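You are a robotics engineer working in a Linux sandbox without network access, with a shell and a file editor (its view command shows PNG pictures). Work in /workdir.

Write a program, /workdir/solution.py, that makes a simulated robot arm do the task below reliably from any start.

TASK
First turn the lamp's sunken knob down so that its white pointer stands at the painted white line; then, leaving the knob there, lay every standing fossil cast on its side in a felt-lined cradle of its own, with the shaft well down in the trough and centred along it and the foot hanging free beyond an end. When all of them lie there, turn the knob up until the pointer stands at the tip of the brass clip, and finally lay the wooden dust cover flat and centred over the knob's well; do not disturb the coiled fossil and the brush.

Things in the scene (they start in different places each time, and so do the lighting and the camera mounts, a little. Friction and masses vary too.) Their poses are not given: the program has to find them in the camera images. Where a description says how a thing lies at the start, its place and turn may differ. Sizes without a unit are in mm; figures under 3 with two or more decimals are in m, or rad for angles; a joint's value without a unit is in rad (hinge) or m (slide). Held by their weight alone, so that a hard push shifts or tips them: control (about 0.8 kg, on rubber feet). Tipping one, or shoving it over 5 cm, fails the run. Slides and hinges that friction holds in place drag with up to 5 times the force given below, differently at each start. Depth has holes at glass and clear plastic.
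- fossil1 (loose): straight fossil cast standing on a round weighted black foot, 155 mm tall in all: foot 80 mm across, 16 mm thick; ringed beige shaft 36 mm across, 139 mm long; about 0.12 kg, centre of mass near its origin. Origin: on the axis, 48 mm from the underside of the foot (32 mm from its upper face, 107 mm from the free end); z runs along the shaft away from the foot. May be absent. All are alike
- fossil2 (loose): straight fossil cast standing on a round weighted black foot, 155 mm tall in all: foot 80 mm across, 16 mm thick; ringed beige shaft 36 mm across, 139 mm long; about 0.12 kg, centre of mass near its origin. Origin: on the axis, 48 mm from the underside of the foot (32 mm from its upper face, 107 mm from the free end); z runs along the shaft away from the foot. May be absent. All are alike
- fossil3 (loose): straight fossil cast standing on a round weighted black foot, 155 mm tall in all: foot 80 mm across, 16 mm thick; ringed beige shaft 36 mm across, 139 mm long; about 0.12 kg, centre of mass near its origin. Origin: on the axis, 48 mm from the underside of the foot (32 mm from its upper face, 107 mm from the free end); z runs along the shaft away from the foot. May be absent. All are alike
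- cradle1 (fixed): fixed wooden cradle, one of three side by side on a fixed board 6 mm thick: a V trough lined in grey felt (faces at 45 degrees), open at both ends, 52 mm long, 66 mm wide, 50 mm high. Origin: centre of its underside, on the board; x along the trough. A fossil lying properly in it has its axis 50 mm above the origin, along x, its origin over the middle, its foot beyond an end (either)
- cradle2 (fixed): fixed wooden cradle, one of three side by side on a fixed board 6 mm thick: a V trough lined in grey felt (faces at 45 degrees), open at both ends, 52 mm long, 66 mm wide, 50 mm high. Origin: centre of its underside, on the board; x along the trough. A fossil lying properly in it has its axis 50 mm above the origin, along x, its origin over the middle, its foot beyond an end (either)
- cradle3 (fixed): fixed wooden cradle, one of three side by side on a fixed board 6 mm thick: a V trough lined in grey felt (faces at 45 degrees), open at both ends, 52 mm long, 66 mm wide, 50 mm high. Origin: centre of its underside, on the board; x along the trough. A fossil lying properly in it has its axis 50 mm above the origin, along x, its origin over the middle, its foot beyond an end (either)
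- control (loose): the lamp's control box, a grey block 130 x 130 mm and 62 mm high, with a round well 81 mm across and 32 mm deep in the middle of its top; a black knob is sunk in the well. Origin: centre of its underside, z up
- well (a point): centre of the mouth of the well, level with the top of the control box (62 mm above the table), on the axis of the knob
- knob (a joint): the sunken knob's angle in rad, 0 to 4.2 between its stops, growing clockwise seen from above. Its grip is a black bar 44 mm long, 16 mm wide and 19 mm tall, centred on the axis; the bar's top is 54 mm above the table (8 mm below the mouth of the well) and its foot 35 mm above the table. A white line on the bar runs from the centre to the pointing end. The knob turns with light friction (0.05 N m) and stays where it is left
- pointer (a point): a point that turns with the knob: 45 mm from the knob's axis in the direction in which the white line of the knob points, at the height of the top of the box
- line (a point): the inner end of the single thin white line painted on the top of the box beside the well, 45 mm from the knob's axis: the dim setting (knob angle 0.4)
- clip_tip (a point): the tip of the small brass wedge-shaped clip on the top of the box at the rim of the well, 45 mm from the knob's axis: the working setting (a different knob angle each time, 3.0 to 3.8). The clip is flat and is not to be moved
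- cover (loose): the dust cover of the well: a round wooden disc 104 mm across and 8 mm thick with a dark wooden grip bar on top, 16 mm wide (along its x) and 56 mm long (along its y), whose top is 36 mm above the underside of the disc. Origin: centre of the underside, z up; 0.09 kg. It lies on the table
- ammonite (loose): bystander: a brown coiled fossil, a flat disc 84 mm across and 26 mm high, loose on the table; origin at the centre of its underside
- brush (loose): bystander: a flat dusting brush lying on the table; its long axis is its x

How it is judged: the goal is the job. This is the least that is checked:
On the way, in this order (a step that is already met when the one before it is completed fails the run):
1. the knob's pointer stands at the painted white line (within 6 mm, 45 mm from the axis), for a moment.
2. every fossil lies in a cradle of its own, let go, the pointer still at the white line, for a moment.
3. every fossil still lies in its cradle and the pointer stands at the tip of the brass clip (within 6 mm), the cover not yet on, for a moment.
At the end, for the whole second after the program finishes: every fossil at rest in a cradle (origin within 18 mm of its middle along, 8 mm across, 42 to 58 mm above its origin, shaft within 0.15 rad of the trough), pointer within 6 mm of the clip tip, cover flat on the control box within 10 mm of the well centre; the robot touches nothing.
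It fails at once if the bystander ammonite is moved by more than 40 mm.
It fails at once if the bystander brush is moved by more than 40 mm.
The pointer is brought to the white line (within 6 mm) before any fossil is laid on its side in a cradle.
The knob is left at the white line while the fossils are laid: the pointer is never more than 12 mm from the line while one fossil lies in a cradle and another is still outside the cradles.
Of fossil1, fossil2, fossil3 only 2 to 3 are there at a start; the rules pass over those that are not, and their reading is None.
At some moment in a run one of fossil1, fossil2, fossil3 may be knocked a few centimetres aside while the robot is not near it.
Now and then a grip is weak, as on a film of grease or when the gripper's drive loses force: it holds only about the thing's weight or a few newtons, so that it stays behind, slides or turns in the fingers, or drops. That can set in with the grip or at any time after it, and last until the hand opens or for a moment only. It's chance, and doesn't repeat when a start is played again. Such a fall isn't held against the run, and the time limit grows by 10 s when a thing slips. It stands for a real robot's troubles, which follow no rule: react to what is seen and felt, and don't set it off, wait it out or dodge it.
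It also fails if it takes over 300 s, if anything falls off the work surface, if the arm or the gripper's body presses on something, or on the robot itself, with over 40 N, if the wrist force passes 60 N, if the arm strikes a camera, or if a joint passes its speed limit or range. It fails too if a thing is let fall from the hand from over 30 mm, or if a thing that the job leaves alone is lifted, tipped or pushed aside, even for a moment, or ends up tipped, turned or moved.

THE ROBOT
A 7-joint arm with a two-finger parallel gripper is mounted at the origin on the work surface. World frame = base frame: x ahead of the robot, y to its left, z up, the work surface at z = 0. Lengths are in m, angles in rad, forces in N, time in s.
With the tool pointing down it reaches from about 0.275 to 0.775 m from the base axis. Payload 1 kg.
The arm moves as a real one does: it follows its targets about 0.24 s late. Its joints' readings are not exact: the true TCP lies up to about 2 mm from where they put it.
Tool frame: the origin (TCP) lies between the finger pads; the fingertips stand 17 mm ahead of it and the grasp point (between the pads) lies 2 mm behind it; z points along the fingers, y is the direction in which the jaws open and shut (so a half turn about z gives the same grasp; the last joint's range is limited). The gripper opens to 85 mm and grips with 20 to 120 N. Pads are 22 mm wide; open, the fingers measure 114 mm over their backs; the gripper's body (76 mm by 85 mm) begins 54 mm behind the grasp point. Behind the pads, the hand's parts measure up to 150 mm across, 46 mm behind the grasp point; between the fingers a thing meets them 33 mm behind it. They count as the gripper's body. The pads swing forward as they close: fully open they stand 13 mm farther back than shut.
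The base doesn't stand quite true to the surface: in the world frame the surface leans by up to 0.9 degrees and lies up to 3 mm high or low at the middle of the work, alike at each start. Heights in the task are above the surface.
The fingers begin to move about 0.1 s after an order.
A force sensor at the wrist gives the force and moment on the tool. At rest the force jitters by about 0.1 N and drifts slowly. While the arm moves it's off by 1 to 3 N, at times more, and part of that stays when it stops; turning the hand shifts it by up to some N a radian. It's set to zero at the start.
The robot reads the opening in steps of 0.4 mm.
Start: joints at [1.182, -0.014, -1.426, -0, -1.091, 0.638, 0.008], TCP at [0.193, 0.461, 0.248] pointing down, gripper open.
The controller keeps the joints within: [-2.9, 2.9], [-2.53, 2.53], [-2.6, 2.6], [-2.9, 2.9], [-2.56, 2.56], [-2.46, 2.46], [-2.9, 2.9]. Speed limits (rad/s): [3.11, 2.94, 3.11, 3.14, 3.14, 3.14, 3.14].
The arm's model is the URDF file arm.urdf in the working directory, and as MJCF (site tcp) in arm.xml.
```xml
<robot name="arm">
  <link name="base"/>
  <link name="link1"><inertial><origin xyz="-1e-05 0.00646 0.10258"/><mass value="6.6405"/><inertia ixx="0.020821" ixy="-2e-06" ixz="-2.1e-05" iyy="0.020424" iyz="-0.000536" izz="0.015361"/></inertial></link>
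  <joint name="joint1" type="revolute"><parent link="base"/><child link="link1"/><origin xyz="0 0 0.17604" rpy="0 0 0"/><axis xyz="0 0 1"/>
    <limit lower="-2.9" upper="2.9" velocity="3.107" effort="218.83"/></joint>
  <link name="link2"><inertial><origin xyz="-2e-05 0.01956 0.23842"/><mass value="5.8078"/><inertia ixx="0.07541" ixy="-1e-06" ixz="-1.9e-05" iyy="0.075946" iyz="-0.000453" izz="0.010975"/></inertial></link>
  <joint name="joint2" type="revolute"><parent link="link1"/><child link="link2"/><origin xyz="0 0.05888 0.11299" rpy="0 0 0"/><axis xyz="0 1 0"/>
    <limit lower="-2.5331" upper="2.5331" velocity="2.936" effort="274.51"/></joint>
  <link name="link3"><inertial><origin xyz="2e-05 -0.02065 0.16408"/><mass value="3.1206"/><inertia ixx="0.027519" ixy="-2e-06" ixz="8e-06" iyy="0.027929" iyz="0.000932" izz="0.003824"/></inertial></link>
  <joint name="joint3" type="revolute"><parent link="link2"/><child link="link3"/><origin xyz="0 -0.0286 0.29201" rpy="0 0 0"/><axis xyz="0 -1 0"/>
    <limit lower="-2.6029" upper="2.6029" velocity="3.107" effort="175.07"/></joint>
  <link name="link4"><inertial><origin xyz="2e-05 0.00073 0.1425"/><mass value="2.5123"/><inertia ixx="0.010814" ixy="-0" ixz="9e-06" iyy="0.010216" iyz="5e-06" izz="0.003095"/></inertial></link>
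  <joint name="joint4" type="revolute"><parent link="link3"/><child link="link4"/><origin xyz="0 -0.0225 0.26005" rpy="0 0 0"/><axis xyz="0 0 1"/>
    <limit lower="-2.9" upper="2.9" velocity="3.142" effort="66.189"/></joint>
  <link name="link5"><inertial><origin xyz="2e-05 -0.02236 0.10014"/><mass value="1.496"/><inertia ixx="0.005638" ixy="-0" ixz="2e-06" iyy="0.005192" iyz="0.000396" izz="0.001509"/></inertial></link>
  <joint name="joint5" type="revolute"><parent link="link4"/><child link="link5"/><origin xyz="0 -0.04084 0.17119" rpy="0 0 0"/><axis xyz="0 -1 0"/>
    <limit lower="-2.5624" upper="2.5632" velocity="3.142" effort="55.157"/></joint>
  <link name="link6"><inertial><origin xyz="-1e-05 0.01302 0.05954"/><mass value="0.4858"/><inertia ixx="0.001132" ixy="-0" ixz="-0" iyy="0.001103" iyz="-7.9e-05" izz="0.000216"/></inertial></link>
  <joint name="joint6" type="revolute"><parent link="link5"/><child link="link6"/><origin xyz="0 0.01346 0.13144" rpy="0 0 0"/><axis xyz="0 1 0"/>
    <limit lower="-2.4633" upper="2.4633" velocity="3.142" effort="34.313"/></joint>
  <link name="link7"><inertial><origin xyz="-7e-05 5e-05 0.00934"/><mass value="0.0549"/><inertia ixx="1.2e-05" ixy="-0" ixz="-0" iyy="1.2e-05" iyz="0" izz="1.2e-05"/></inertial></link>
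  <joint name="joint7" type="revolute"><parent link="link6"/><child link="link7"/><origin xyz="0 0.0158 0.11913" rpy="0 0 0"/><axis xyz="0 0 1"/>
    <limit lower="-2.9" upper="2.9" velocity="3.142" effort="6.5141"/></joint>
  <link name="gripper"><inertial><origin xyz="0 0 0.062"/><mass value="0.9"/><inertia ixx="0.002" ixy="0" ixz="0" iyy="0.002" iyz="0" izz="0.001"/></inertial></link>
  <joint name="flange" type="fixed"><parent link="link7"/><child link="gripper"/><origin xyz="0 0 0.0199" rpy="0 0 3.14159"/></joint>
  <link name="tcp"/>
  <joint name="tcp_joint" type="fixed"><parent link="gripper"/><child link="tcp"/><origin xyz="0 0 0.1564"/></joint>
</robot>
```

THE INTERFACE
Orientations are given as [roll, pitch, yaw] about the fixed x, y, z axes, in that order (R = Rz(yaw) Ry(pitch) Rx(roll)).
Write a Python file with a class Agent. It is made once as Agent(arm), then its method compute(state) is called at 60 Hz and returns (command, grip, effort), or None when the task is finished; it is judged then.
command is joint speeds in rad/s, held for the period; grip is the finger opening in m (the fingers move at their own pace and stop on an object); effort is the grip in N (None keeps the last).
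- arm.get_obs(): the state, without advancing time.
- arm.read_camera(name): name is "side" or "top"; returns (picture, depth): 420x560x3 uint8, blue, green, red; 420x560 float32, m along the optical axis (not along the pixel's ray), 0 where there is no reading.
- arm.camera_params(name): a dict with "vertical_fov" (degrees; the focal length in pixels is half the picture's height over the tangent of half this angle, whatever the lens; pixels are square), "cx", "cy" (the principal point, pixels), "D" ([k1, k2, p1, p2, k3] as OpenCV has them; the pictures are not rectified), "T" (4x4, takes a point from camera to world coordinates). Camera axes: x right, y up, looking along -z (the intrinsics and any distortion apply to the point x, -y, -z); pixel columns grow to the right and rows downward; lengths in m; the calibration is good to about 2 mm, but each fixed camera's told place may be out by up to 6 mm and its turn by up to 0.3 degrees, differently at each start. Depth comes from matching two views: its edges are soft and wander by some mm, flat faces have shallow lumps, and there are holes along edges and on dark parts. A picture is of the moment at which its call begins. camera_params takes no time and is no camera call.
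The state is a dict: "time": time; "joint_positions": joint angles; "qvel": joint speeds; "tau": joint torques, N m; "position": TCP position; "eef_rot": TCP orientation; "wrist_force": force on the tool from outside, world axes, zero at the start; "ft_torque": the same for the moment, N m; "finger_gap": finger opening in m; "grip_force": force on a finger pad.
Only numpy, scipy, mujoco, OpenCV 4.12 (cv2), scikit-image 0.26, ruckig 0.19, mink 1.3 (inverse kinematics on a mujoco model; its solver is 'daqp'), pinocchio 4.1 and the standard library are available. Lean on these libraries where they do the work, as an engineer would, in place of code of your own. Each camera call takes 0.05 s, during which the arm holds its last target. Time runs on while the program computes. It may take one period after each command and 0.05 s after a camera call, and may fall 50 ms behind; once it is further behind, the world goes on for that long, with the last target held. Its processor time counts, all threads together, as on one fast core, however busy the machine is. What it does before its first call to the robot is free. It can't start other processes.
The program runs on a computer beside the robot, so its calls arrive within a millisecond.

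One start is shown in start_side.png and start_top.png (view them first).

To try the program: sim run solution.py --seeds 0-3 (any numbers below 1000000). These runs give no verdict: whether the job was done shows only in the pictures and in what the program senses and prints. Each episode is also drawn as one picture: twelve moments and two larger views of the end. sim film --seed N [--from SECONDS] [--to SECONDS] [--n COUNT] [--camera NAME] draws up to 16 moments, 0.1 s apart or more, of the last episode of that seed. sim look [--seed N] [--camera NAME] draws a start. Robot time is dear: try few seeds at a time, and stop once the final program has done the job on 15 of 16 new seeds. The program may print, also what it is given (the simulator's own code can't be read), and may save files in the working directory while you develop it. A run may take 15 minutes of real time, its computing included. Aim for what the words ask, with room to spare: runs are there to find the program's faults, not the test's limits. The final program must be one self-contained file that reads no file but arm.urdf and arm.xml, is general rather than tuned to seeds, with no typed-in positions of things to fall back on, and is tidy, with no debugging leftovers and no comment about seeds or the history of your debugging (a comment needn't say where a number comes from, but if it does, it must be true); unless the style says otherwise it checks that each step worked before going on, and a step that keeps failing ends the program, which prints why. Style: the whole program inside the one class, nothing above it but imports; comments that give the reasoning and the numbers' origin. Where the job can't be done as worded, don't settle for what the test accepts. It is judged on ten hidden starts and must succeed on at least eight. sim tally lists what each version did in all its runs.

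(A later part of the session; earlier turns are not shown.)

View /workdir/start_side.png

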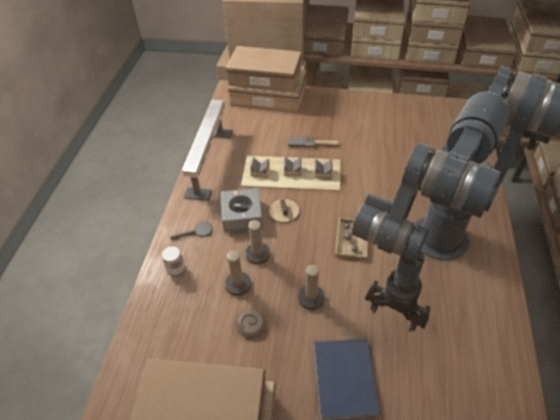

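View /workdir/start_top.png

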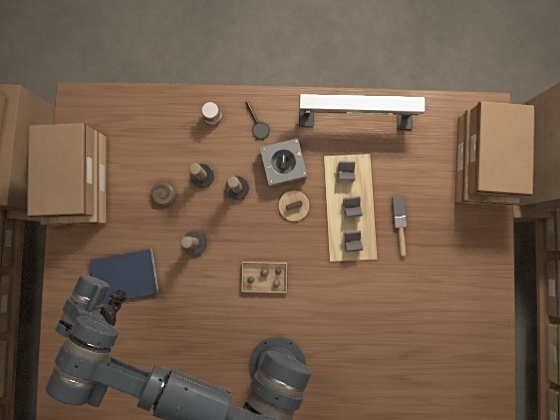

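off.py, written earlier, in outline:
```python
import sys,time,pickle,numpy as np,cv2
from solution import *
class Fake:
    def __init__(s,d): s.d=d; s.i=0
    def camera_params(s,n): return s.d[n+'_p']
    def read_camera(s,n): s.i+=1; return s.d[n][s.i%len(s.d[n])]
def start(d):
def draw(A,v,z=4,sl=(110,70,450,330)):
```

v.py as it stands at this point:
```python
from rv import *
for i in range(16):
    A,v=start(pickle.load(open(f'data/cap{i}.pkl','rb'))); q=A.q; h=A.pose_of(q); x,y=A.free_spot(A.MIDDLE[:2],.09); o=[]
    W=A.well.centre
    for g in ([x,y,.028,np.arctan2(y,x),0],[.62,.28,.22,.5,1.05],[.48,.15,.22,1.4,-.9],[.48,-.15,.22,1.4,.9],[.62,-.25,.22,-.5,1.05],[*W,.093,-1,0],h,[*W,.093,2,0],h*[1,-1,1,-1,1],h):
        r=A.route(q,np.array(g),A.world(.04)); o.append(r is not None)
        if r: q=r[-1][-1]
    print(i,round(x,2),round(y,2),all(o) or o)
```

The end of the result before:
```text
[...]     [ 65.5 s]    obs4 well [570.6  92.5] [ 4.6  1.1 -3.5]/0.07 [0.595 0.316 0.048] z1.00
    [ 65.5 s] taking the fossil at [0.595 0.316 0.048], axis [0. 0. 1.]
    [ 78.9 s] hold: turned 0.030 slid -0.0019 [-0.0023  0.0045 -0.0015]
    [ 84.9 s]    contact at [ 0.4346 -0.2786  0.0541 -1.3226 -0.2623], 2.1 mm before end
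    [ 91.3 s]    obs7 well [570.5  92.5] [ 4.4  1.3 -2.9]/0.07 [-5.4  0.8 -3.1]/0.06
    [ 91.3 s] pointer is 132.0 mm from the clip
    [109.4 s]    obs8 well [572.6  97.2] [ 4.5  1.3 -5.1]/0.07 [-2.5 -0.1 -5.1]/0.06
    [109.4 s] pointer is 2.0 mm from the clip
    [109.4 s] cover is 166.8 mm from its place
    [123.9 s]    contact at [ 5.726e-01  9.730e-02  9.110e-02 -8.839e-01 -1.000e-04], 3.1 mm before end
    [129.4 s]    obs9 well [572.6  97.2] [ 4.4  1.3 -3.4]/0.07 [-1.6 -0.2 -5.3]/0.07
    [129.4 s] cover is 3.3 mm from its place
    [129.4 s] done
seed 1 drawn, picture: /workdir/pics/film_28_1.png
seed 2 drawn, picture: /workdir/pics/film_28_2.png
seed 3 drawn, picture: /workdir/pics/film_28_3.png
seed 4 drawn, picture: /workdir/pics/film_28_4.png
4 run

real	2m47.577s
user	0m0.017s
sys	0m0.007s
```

```bash
cd /workdir; cat > rv.py <<'E'
from off import *
import glob
def restore(fn,A=[None]):
    if A[0] is None: A[0]=Agent(Fake(pickle.load(open('data/cap0.pkl','rb'))))
    a=A[0]; d=pickle.load(open(fn,'rb'))
    for k,v in d.items(): setattr(a,k,v)
    for c,v in zip(a.cameras,a.views): c.pose=v.camera.pose; v.camera=c; v.picture=v.picture.astype(np.float32)
    a.mount(a.base); return a
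def tile(a,c,w=110,z=4):
    o=[]
    for v in a.views:
        u=np.clip(a.project(v.camera,np.array([c]))[0].astype(int),w//2,[560-w//2,420-w//2]); f=v.free; v.free=~(cv2.morphologyEx(f.astype(np.uint8),cv2.MORPH_GRADIENT,np.ones((2,2)))>0)
        o.append(draw(a,v,z=z,sl=(u[0]-w//2,u[1]-w//2,u[0]+w//2,u[1]+w//2))); v.free=f
    return np.hstack(o)
def sheet(T,n=2):
    T=T+[T[0]*0]*(-len(T)%n); cv2.imwrite('a.png',np.vstack([np.hstack(T[i:i+n]) for i in range(0,len(T),n)]))
if __name__=='__main__':
    T=[]
    for s in sys.argv[1:]:
        r,n=s.split(':'); a=restore(f'runs/r{int(r):03d}/{int(n):02d}.pkl'); a.fossils=a.found; a.clutter=[]; print(s,a.caller,a.state['time'],[(f.origin.round(3),f.axis.round(2)) for f in a.found])
        T.append(tile(a,a.state['position'] if a.caller!='observe' else [*np.mean([c.centre for c in a.cradles],0),.05],w=110 if 0 else 120))
    sheet(T)
E
python3 rv.py 8:7 8:8 6:3 6:5 5:7 5:9; cat > v.py <<'E'
import numpy as np
L=np.load('runs/r006/log.npy')
def show(a,b,st):
    for r in L[(L[:,0]>a)&(L[:,0]<b)][::st]: print('%.2f'%r[0],(r[1:4]*1000).round(1),r[4:7].round(1),r[7:10].round(2),round(r[10]*1000,1),round(r[11],1),r[12],r[-1].round(2))
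F=np.linalg.norm(L[:,4:7],axis=1); t=L[F.argmax(),0]; show(t-.6,t+2,6)
E
python3 v.py
```

View /workdir/a.png

```text
8:7 see_hold 94.2 [(array([ 0.529, -0.266,  0.052]), array([ 0.06,  1.  , -0.03])), (array([ 0.641, -0.285,  0.231]), array([ 0.22,  0.87, -0.44]))]
8:8 see_hold 95.9583 [(array([ 0.528, -0.267,  0.053]), array([ 0.09,  0.99, -0.08])), (array([ 0.642, -0.276,  0.216]), array([ 0.11,  0.98, -0.17]))]
6:3 see_hold 53.2417 [(array([0.562, 0.398, 0.048]), array([0., 0., 1.])), (array([0.372, 0.339, 0.048]), array([0., 0., 1.])), (array([ 0.589, -0.252,  0.226]), array([-0.12,  0.98, -0.17]))]
6:5 see_hold 56.8833 [(array([0.372, 0.339, 0.048]), array([0., 0., 1.])), (array([0.562, 0.398, 0.048]), array([0., 0., 1.])), (array([ 0.589, -0.257,  0.243]), array([-0.06,  0.82, -0.57]))]
5:7 observe 92.275 [(array([ 0.343, -0.256,  0.052]), array([-0.13, -0.99, -0.01])), (array([ 0.568, -0.289,  0.055]), array([ 0.19,  0.98, -0.09]))]
5:9 observe 131.5917 [(array([ 0.346, -0.267,  0.049]), array([-0.16, -0.99,  0.01])), (array([ 0.568, -0.289,  0.055]), array([ 0.18,  0.98, -0.05]))]
33.77 [614.5  88.5  57. ] [-12.6   8.3  25.3] [ 1.45  2.4  -0.23] 13.9 71.1 0.0 -1.16
33.88 [614.4  88.5  57. ] [-13.6   8.2  25.5] [ 1.47  2.49 -0.24] 13.9 71.1 0.0 -1.24
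33.98 [614.3  88.5  57. ] [-12.3   7.5  25.4] [ 1.47  2.58 -0.24] 13.9 71.1 0.0 -1.32
34.08 [614.2  88.5  57. ] [-12.7   8.7  27. ] [ 1.47  2.66 -0.23] 13.9 71.2 0.0 -1.4
34.17 [614.1  88.6  57. ] [-14.    8.8  26.8] [ 1.46  2.74 -0.23] 13.9 71.2 0.0 -1.47
34.27 [614.   88.5  57. ] [-13.4   8.6  26.5] [ 1.44  2.79 -0.21] 13.9 71.2 0.0 -1.54
34.38 [613.9  88.5  57. ] [-15.    8.9  27. ] [ 1.42  2.83 -0.21] 13.9 71.3 0.0 -1.6
34.48 [613.9  88.5  57. ] [-14.8   8.4  26.4] [ 1.41  2.88 -0.21] 13.9 71.3 0.0 -1.63
34.58 [613.8  88.5  57. ] [-15.2   9.   26.7] [ 1.4   2.9  -0.22] 13.9 71.3 0.0 -1.65
34.67 [613.8  88.5  57. ] [-15.1   8.7  26.6] [ 1.39  2.9  -0.21] 13.9 71.3 0.0 -1.67
34.77 [613.8  88.5  57. ] [-15.1   8.5  26.8] [ 1.38  2.9  -0.21] 13.9 71.3 0.0 -1.67
34.88 [613.8  88.5  57. ] [-15.2   8.4  26.9] [ 1.38  2.91 -0.21] 13.9 71.3 0.0 -1.67
34.98 [613.8  88.5  57. ] [-15.2   8.5  26.8] [ 1.37  2.91 -0.21] 13.9 71.3 0.0 -1.68
35.08 [613.8  88.5  57. ] [-15.2   8.3  26.7] [ 1.37  2.91 -0.22] 13.9 71.3 0.03 -1.68
35.17 [613.8  88.5  57. ] [-15.3   8.5  26.6] [ 1.37  2.9  -0.21] 13.9 71.3 0.03 -1.68
35.27 [614.9  88.6  56.7] [ 0.3  0.7 -0.6] [0.02 0.02 0.01] 27.4 0.0 0.03 -1.68
35.38 [615.   88.6  56.7] [0.3 0.7 0. ] [-0.01  0.01  0.  ] 30.1 0.0 0.03 -1.68
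35.48 [615.   88.5  56.7] [0.2 0.6 0. ] [ 0. -0.  0.] 30.1 0.0 0.03 -1.68
35.58 [615.1  87.9  56.8] [ 0.2  0.4 -0.2] [-0.02  0.   -0.  ] 30.1 0.0 0.03 -1.68
35.67 [615.1  87.6  56.7] [ 0.4  0.7 -0.2] [-0.02  0.01  0.01] 30.1 0.0 0.03 -1.68
35.77 [615.2  87.4  56.8] [ 0.6  0.6 -0.1] [-0.02  0.01  0.  ] 30.1 0.0 0.03 -1.68
35.88 [615.2  87.4  56.8] [ 0.5  0.7 -0.1] [0.   0.02 0.01] 30.1 0.0 0.03 -1.68
35.98 [615.5  87.4  57.6] [ 0.4  0.7 -0.3] [-0.02 -0.01  0.  ] 30.1 0.0 0.03 -1.68
36.08 [614.9  87.3  61.3] [-0.   0.8 -0.6] [-0.01 -0.01  0.  ] 30.1 0.0 0.03 -1.68
36.17 [613.9  87.2  66.6] [-0.2  1.5 -0.5] [-0.03  0.    0.  ] 30.1 0.0 0.03 -1.68
36.27 [614.8  87.3  73.8] [-0.7  1.5 -0.2] [-0.01  0.01  0.01] 30.1 0.0 0.03 -1.68
```

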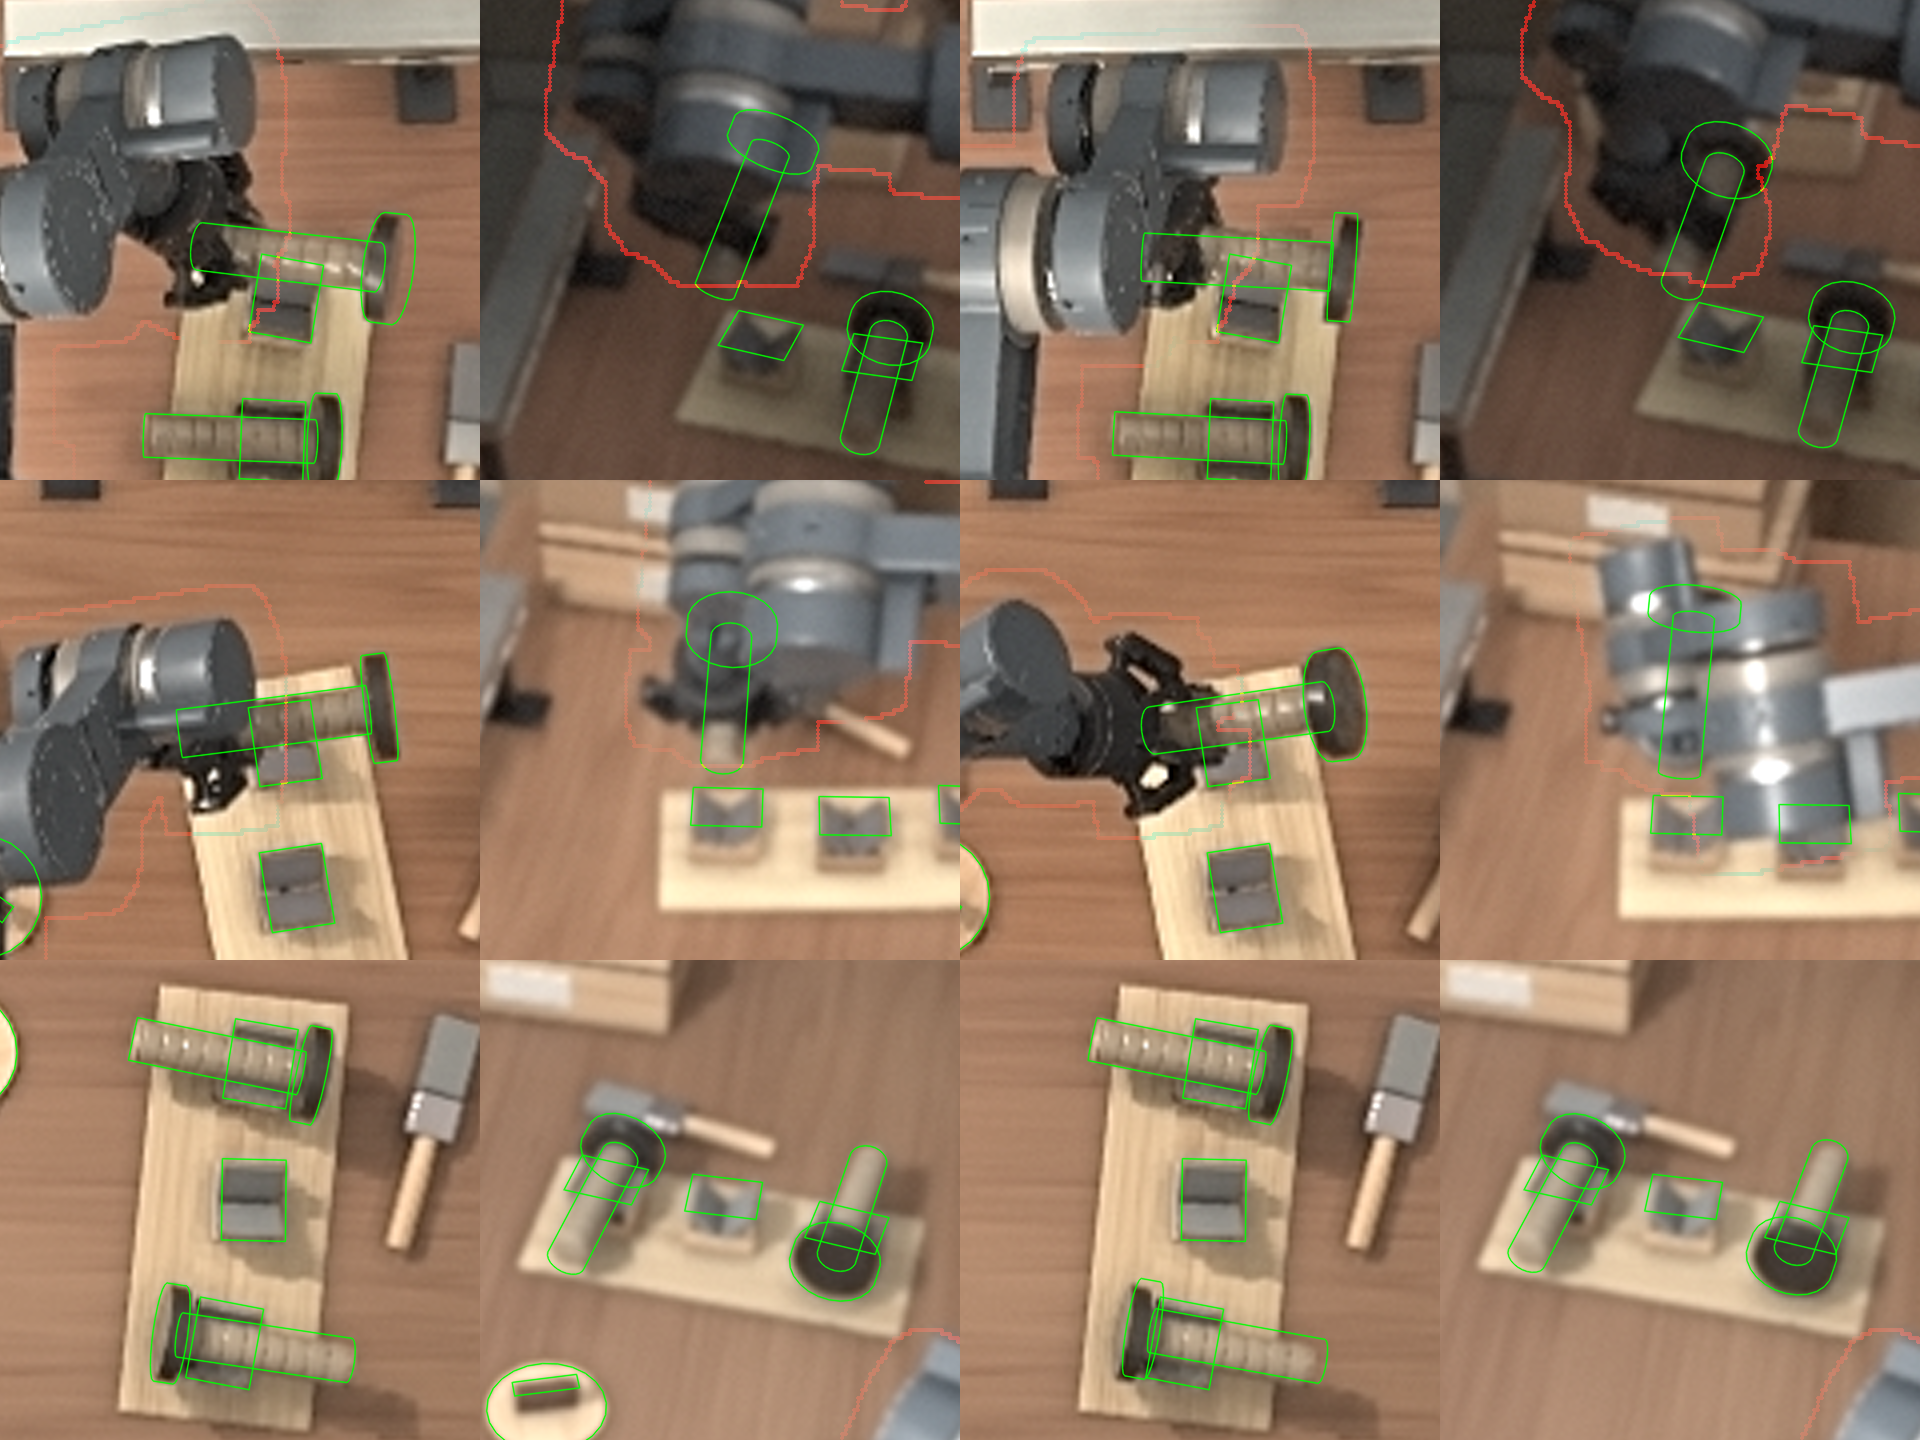

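```bash
cd /workdir; cat > v.py <<'E'
from rv import *
for r,a,b in ((8,30,36.5),(8,151,157.5),(6,31,34)):
  L=np.load(f'runs/r{r:03d}/log.npy'); print()
  for r in L[(L[:,0]>a)&(L[:,0]<b)][::20]: print('%.2f'%r[0],(r[1:4]*1000).round(1),r[4:7].round(1),r[7:10].round(2),round(r[10]*1000,1),round(r[11],1),r[12],r[-1].round(2))
for r in (0,5,6,7,8):
  for fn in sorted(glob.glob(f'runs/r{r:03d}/*.pkl')):
    a=restore(fn)
    if a.caller!='observe': continue
    a.sharpen=lambda v,f:f; o=[]
    for f in a.find_fossils(a.views,a.expected):
        c=min(a.cradles,key=lambda c:np.linalg.norm(c.centre-f.origin[:2])); M=a.about_z(c.yaw); off=(f.origin-[*c.centre,.056])@M; ax=f.axis@M; off[0]*=np.sign(ax[0])
        if np.linalg.norm(off)<.05: o.append('%s %s'%((off*1000).round(0),ax[1:].round(2)))
    d=a.read_dial(a.views[0]); print(fn,'line %.3f ptr %.3f'%(a.wrap(d.heading+d.pointer-.4),d.heading),*o)
E
python3 v.py
```

```text

30.02 [673.8  63.   66.2] [-3.4  0.   0.2] [-0.01  0.03 -0.02] 32.0 0.0 0.032 0.14
30.35 [673.7  63.   59.9] [-3.3  0.1  0.1] [ 0.    0.01 -0.01] 32.0 0.0 0.032 0.14
30.68 [673.7  63.   57.3] [-3.4  0.4  0.1] [-0.    0.03 -0.02] 32.0 0.0 0.032 0.14
31.02 [673.8  63.   57. ] [-3.5  0.3  0.1] [-0.01  0.02 -0.01] 32.0 0.0 0.032 0.14
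31.35 [673.7  63.   57. ] [-3.5  0.3  0.2] [-0.01  0.01 -0.02] 32.0 0.0 0.0 0.14
31.68 [673.9  63.   57.2] [-8.4  1.  17.9] [ 0.09  0.93 -0.17] 13.9 72.1 0.0 0.14
32.02 [673.9  63.   57.2] [-8.3  1.3 17.8] [ 0.16  0.92 -0.2 ] 13.9 72.1 0.0 0.13
32.35 [673.9  63.2  57.2] [-8.3  2.6 18.2] [ 0.41  0.88 -0.21] 13.9 72.1 0.0 0.0
32.68 [673.8  63.5  57.2] [-7.9  4.  18.7] [ 0.82  1.05 -0.21] 13.9 72.2 0.0 -0.24
33.02 [673.7  63.8  57.2] [-10.7   6.2  20.6] [ 1.14  1.65 -0.21] 13.9 72.4 0.0 -0.51
33.35 [673.5  64.   57.1] [-11.1   7.5  21. ] [ 1.43  2.   -0.2 ] 13.9 72.5 0.0 -0.77
33.68 [673.2  64.2  57.1] [-11.1   9.9  22.4] [ 1.64  2.26 -0.21] 13.9 72.6 0.0 -1.04
34.02 [672.9  64.3  57.1] [-11.9   8.3  22.4] [ 1.5   2.5  -0.23] 13.9 72.7 0.0 -1.31
34.35 [672.6  64.3  57.1] [-12.8   9.4  23.1] [ 1.55  2.77 -0.22] 13.9 72.8 0.0 -1.55
34.68 [672.5  64.3  57.1] [-13.3  10.1  23.6] [ 1.53  2.85 -0.23] 13.9 72.8 0.0 -1.67
35.02 [672.4  64.3  57.1] [-13.3  10.1  23.5] [ 1.53  2.86 -0.22] 13.9 72.8 0.0 -1.68
35.35 [673.7  64.3  56.9] [ 1.1  1.7 -0.1] [ 0.02  0.01 -0.01] 29.3 0.0 0.03 -1.68
35.68 [673.7  63.7  56.9] [1.2 1.5 0.3] [ 0.   -0.01 -0.02] 30.1 0.0 0.03 -1.68
36.02 [673.9  63.3  57.3] [ 0.9  1.5 -0.3] [ 0.01  0.   -0.02] 30.1 0.0 0.03 -1.68
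36.35 [673.2  63.3  74.7] [ 1.8  1.1 -0.1] [-0.   -0.01 -0.03] 30.1 0.0 0.03 -1.68

151.02 [675.6  65.8  57.5] [1.3 1.9 0.3] [ 0.   -0.01 -0.03] 32.0 0.0 0.032 -1.64
151.35 [675.6  66.   57.3] [1.5 1.8 0.3] [ 0.01 -0.01 -0.01] 32.0 0.0 0.032 -1.64
151.68 [675.6  66.   57.2] [1.5 1.7 0.1] [ 0.01 -0.01 -0.03] 32.0 0.0 0.0 -1.64
152.02 [675.5  66.   57.3] [-3.2  1.3 17.6] [-0.07  0.97  0.09] 13.9 71.0 0.0 -1.64
152.35 [675.6  66.   57.4] [-2.2  1.1 17. ] [-0.05  0.83  0.18] 13.9 71.1 0.0 -1.63
152.68 [675.9  66.   57.4] [ 0.6  1.6 13.1] [0.07 0.24 0.19] 13.9 70.7 0.0 -1.49
153.02 [676.5  66.   57.4] [ 1.9 -0.3 12.1] [-0.22 -0.08  0.19] 13.9 70.5 0.0 -1.24
153.35 [677.2  65.8  57.5] [ 2.6 -3.8  7.7] [-0.54 -0.51  0.19] 13.9 70.1 0.0 -0.97
153.68 [677.7  65.5  57.5] [ 3.3 -4.7  5.8] [-0.81 -0.78  0.21] 13.9 69.8 0.0 -0.71
154.02 [677.7  65.5  57.5] [ 2.  -5.7  5.7] [-0.97 -0.71  0.23] 13.9 69.9 0.0 -0.44
154.35 [677.7  65.5  57.5] [-0.5 -6.7  6.7] [-1.19 -0.48  0.2 ] 13.9 70.0 0.0 -0.17
154.68 [677.6  65.4  57.5] [-3.2 -7.   8. ] [-1.36 -0.18  0.18] 13.9 70.1 0.0 0.09
155.02 [677.6  65.4  57.5] [-4.7 -6.8  8. ] [-1.45  0.18  0.19] 13.9 70.2 0.0 0.36
155.35 [677.5  65.4  57.5] [-7.5 -5.7  9.2] [-1.44  0.56  0.17] 13.9 70.3 0.0 0.63
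155.68 [677.4  65.4  57.4] [-8.2 -5.2  9.5] [-1.39  0.72  0.16] 13.9 70.4 0.0 0.89
156.02 [677.2  65.4  57.4] [-9.8 -3.1  9.8] [-1.28  0.9   0.15] 13.9 70.4 0.0 1.14
156.35 [677.1  65.4  57.4] [-10.5  -2.3  10.2] [-1.22  0.99  0.14] 13.9 70.4 0.0 1.26
156.68 [677.   65.4  57.4] [-10.4  -2.4   9.8] [-1.22  1.02  0.14] 13.9 70.4 0.0 1.28
157.02 [677.   65.5  57.2] [-5.6  4.  -1.2] [ 0.05  0.07 -0.09] 17.8 0.0 0.03 1.28
157.35 [676.7  65.5  57.3] [-4.9  3.2  0.3] [ 0.01  0.03 -0.08] 30.1 0.0 0.03 1.28

31.01 [615.2  87.1  56.8] [-1.4 -0.8  0.2] [ 0.   -0.01 -0.02] 32.0 0.0 0.032 0.27
31.34 [615.3  87.2  57. ] [-5.  -1.9 22.1] [-0.27  0.78  0.14] 13.9 71.0 0.0 0.27
31.68 [615.3  87.2  57. ] [-5.2 -1.8 20.7] [-0.3   0.85  0.1 ] 13.9 70.7 0.0 0.27
32.01 [615.3  87.2  57. ] [-5.4  0.9 20.3] [ 0.16  0.83 -0.23] 13.9 70.4 0.0 0.2
32.34 [615.3  87.5  57. ] [-3.8  2.7 21.1] [ 0.34  0.7  -0.24] 13.9 70.4 0.0 -0.02
32.67 [615.2  87.8  57. ] [-5.5  4.  21.3] [ 0.73  0.99 -0.23] 13.9 70.5 0.0 -0.28
33.01 [615.1  88.1  57. ] [-8.5  5.2 23.1] [ 1.01  1.66 -0.24] 13.9 70.7 0.0 -0.54
33.34 [614.9  88.3  57. ] [-10.1   7.7  24.4] [ 1.25  2.05 -0.24] 13.9 70.9 0.0 -0.81
33.67 [614.6  88.5  57. ] [-12.1   7.6  25.3] [ 1.41  2.33 -0.23] 13.9 71.0 0.0 -1.08
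runs/r000/01.pkl line 1.436 ptr 5.600
runs/r000/02.pkl line 1.446 ptr 1.376
runs/r000/03.pkl line 1.448 ptr 1.420
runs/r000/06.pkl line 1.448 ptr 1.424 [ 2. -3. -3.] [-0.02  0.02]
runs/r000/09.pkl line 1.449 ptr 1.429 [-4.  1. -6.] [-0.02  0.02] [ 0. -2. -3.] [-0. -0.]
runs/r000/11.pkl line 1.449 ptr 1.430 [-4.  1. -5.] [-0.    0.02] [ 2.  1. -3.] [-0.04 -0.  ]
runs/r000/14.pkl line 1.450 ptr 1.431 [-4. -0. -4.] [ 0.01 -0.01] [-2.  1. -2.] [-0.03 -0.04] [-0. -2. -3.] [0. 0.]
runs/r000/15.pkl line 1.391 ptr 4.452 [-4.  0. -5.] [ 0.02 -0.  ] [ 0. -1. -4.] [-0.    0.01] [-3. -0. -2.] [-0.01 -0.02]
runs/r000/16.pkl line 1.402 ptr 4.363 [-3.  0. -2.] [-0.02 -0.03] [-3.  1. -5.] [0.02 0.01] [ 1. -1. -3.] [-0.   -0.01]
runs/r000/17.pkl line 1.407 ptr 1.998 [-4. -0. -5.] [-0.02  0.01] [-3.  1. -1.] [-0.02 -0.06] [ 2. -1. -5.] [-0.02  0.03]
runs/r005/01.pkl line 1.810 ptr 1.809
runs/r005/04.pkl line 1.811 ptr 1.816 [-10.   1.   0.] [-0.04 -0.05]
runs/r005/07.pkl line 1.812 ptr 1.816 [-2. -1. -5.] [-0.04  0.03] [-10.   1.  -0.] [-0.04 -0.08]
runs/r005/08.pkl line 1.784 ptr 4.926 [-1. -3. -4.] [-0.01  0.03] [-9.  1.  0.] [-0.03 -0.07]
runs/r005/09.pkl line 1.787 ptr 1.852 [-1. -4. -4.] [0.01 0.02] [-7.  1. -0.] [-0.03 -0.05]
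runs/r006/01.pkl line 1.820 ptr 1.824
runs/r006/07.pkl line 1.821 ptr 1.827
runs/r006/10.pkl line 1.820 ptr 1.822 [-3.  1. -5.] [-0.05  0.04]
runs/r006/13.pkl line 1.820 ptr 1.822 [-3. -1. -5.] [-0.03  0.04] [-6.  2. -3.] [-0.07 -0.04]
runs/r006/16.pkl line 1.820 ptr 1.823 [-1. -1. -5.] [-0.02  0.05] [-3.  0. -4.] [-0.05 -0.01] [ 3.  4. -3.] [-0.02 -0.06]
runs/r006/17.pkl line 1.792 ptr 4.783 [-2. -0. -5.] [-0.05  0.04] [-6. -0. -3.] [-0.06 -0.03] [ 3.  4. -4.] [-0.07 -0.05]
runs/r006/18.pkl line 1.785 ptr 2.679 [-2. -1. -5.] [-0.03  0.04] [-4.  1. -4.] [-0.07 -0.02] [ 3.  3. -4.] [-0.07 -0.02]
runs/r007/01.pkl line 2.001 ptr 1.958
runs/r007/04.pkl line 2.004 ptr 1.965 [-5. -1. -2.] [ 0.08 -0.02]
runs/r007/07.pkl line 2.000 ptr 1.958 [-5. -1. -1.] [ 0.06 -0.05] [-2.  1. -4.] [-0.13  0.02]
runs/r007/08.pkl line 1.988 ptr 5.331 [-6. -2. -3.] [ 0.04 -0.03] [-3. -1. -5.] [-0.1   0.02]
runs/r007/09.pkl line 2.910 ptr 3.818 [-8. -1. -1.] [ 0.04 -0.06] [-2. -2. -4.] [0.04 0.06]
runs/r008/01.pkl line 1.779 ptr 1.684
runs/r008/02.pkl line 1.772 ptr 1.735
runs/r008/05.pkl line 1.774 ptr 1.745 [-3. -0. -6.] [0.02 0.  ]
runs/r008/12.pkl line 1.774 ptr 1.744 [-2. -1. -4.] [ 0.03 -0.01]
runs/r008/17.pkl line 1.774 ptr 1.744 [-5. -1. -5.] [ 0.01 -0.03] [-1.  0. -2.] [-0.09 -0.01]
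runs/r008/18.pkl line 1.743 ptr 5.161 [-2.  0. -4.] [ 0.01 -0.01] [-1.  1. -2.] [-0.08 -0.02]
runs/r008/19.pkl line 1.748 ptr 5.111 [-6.  0. -4.] [-0.02 -0.01] [-2.  2. -1.] [-0.06 -0.02]
runs/r008/20.pkl line 1.738 ptr 2.332 [-3.  0. -5.] [-0.05 -0.  ] [-0.  2. -2.] [-0.07  0.  ]
```

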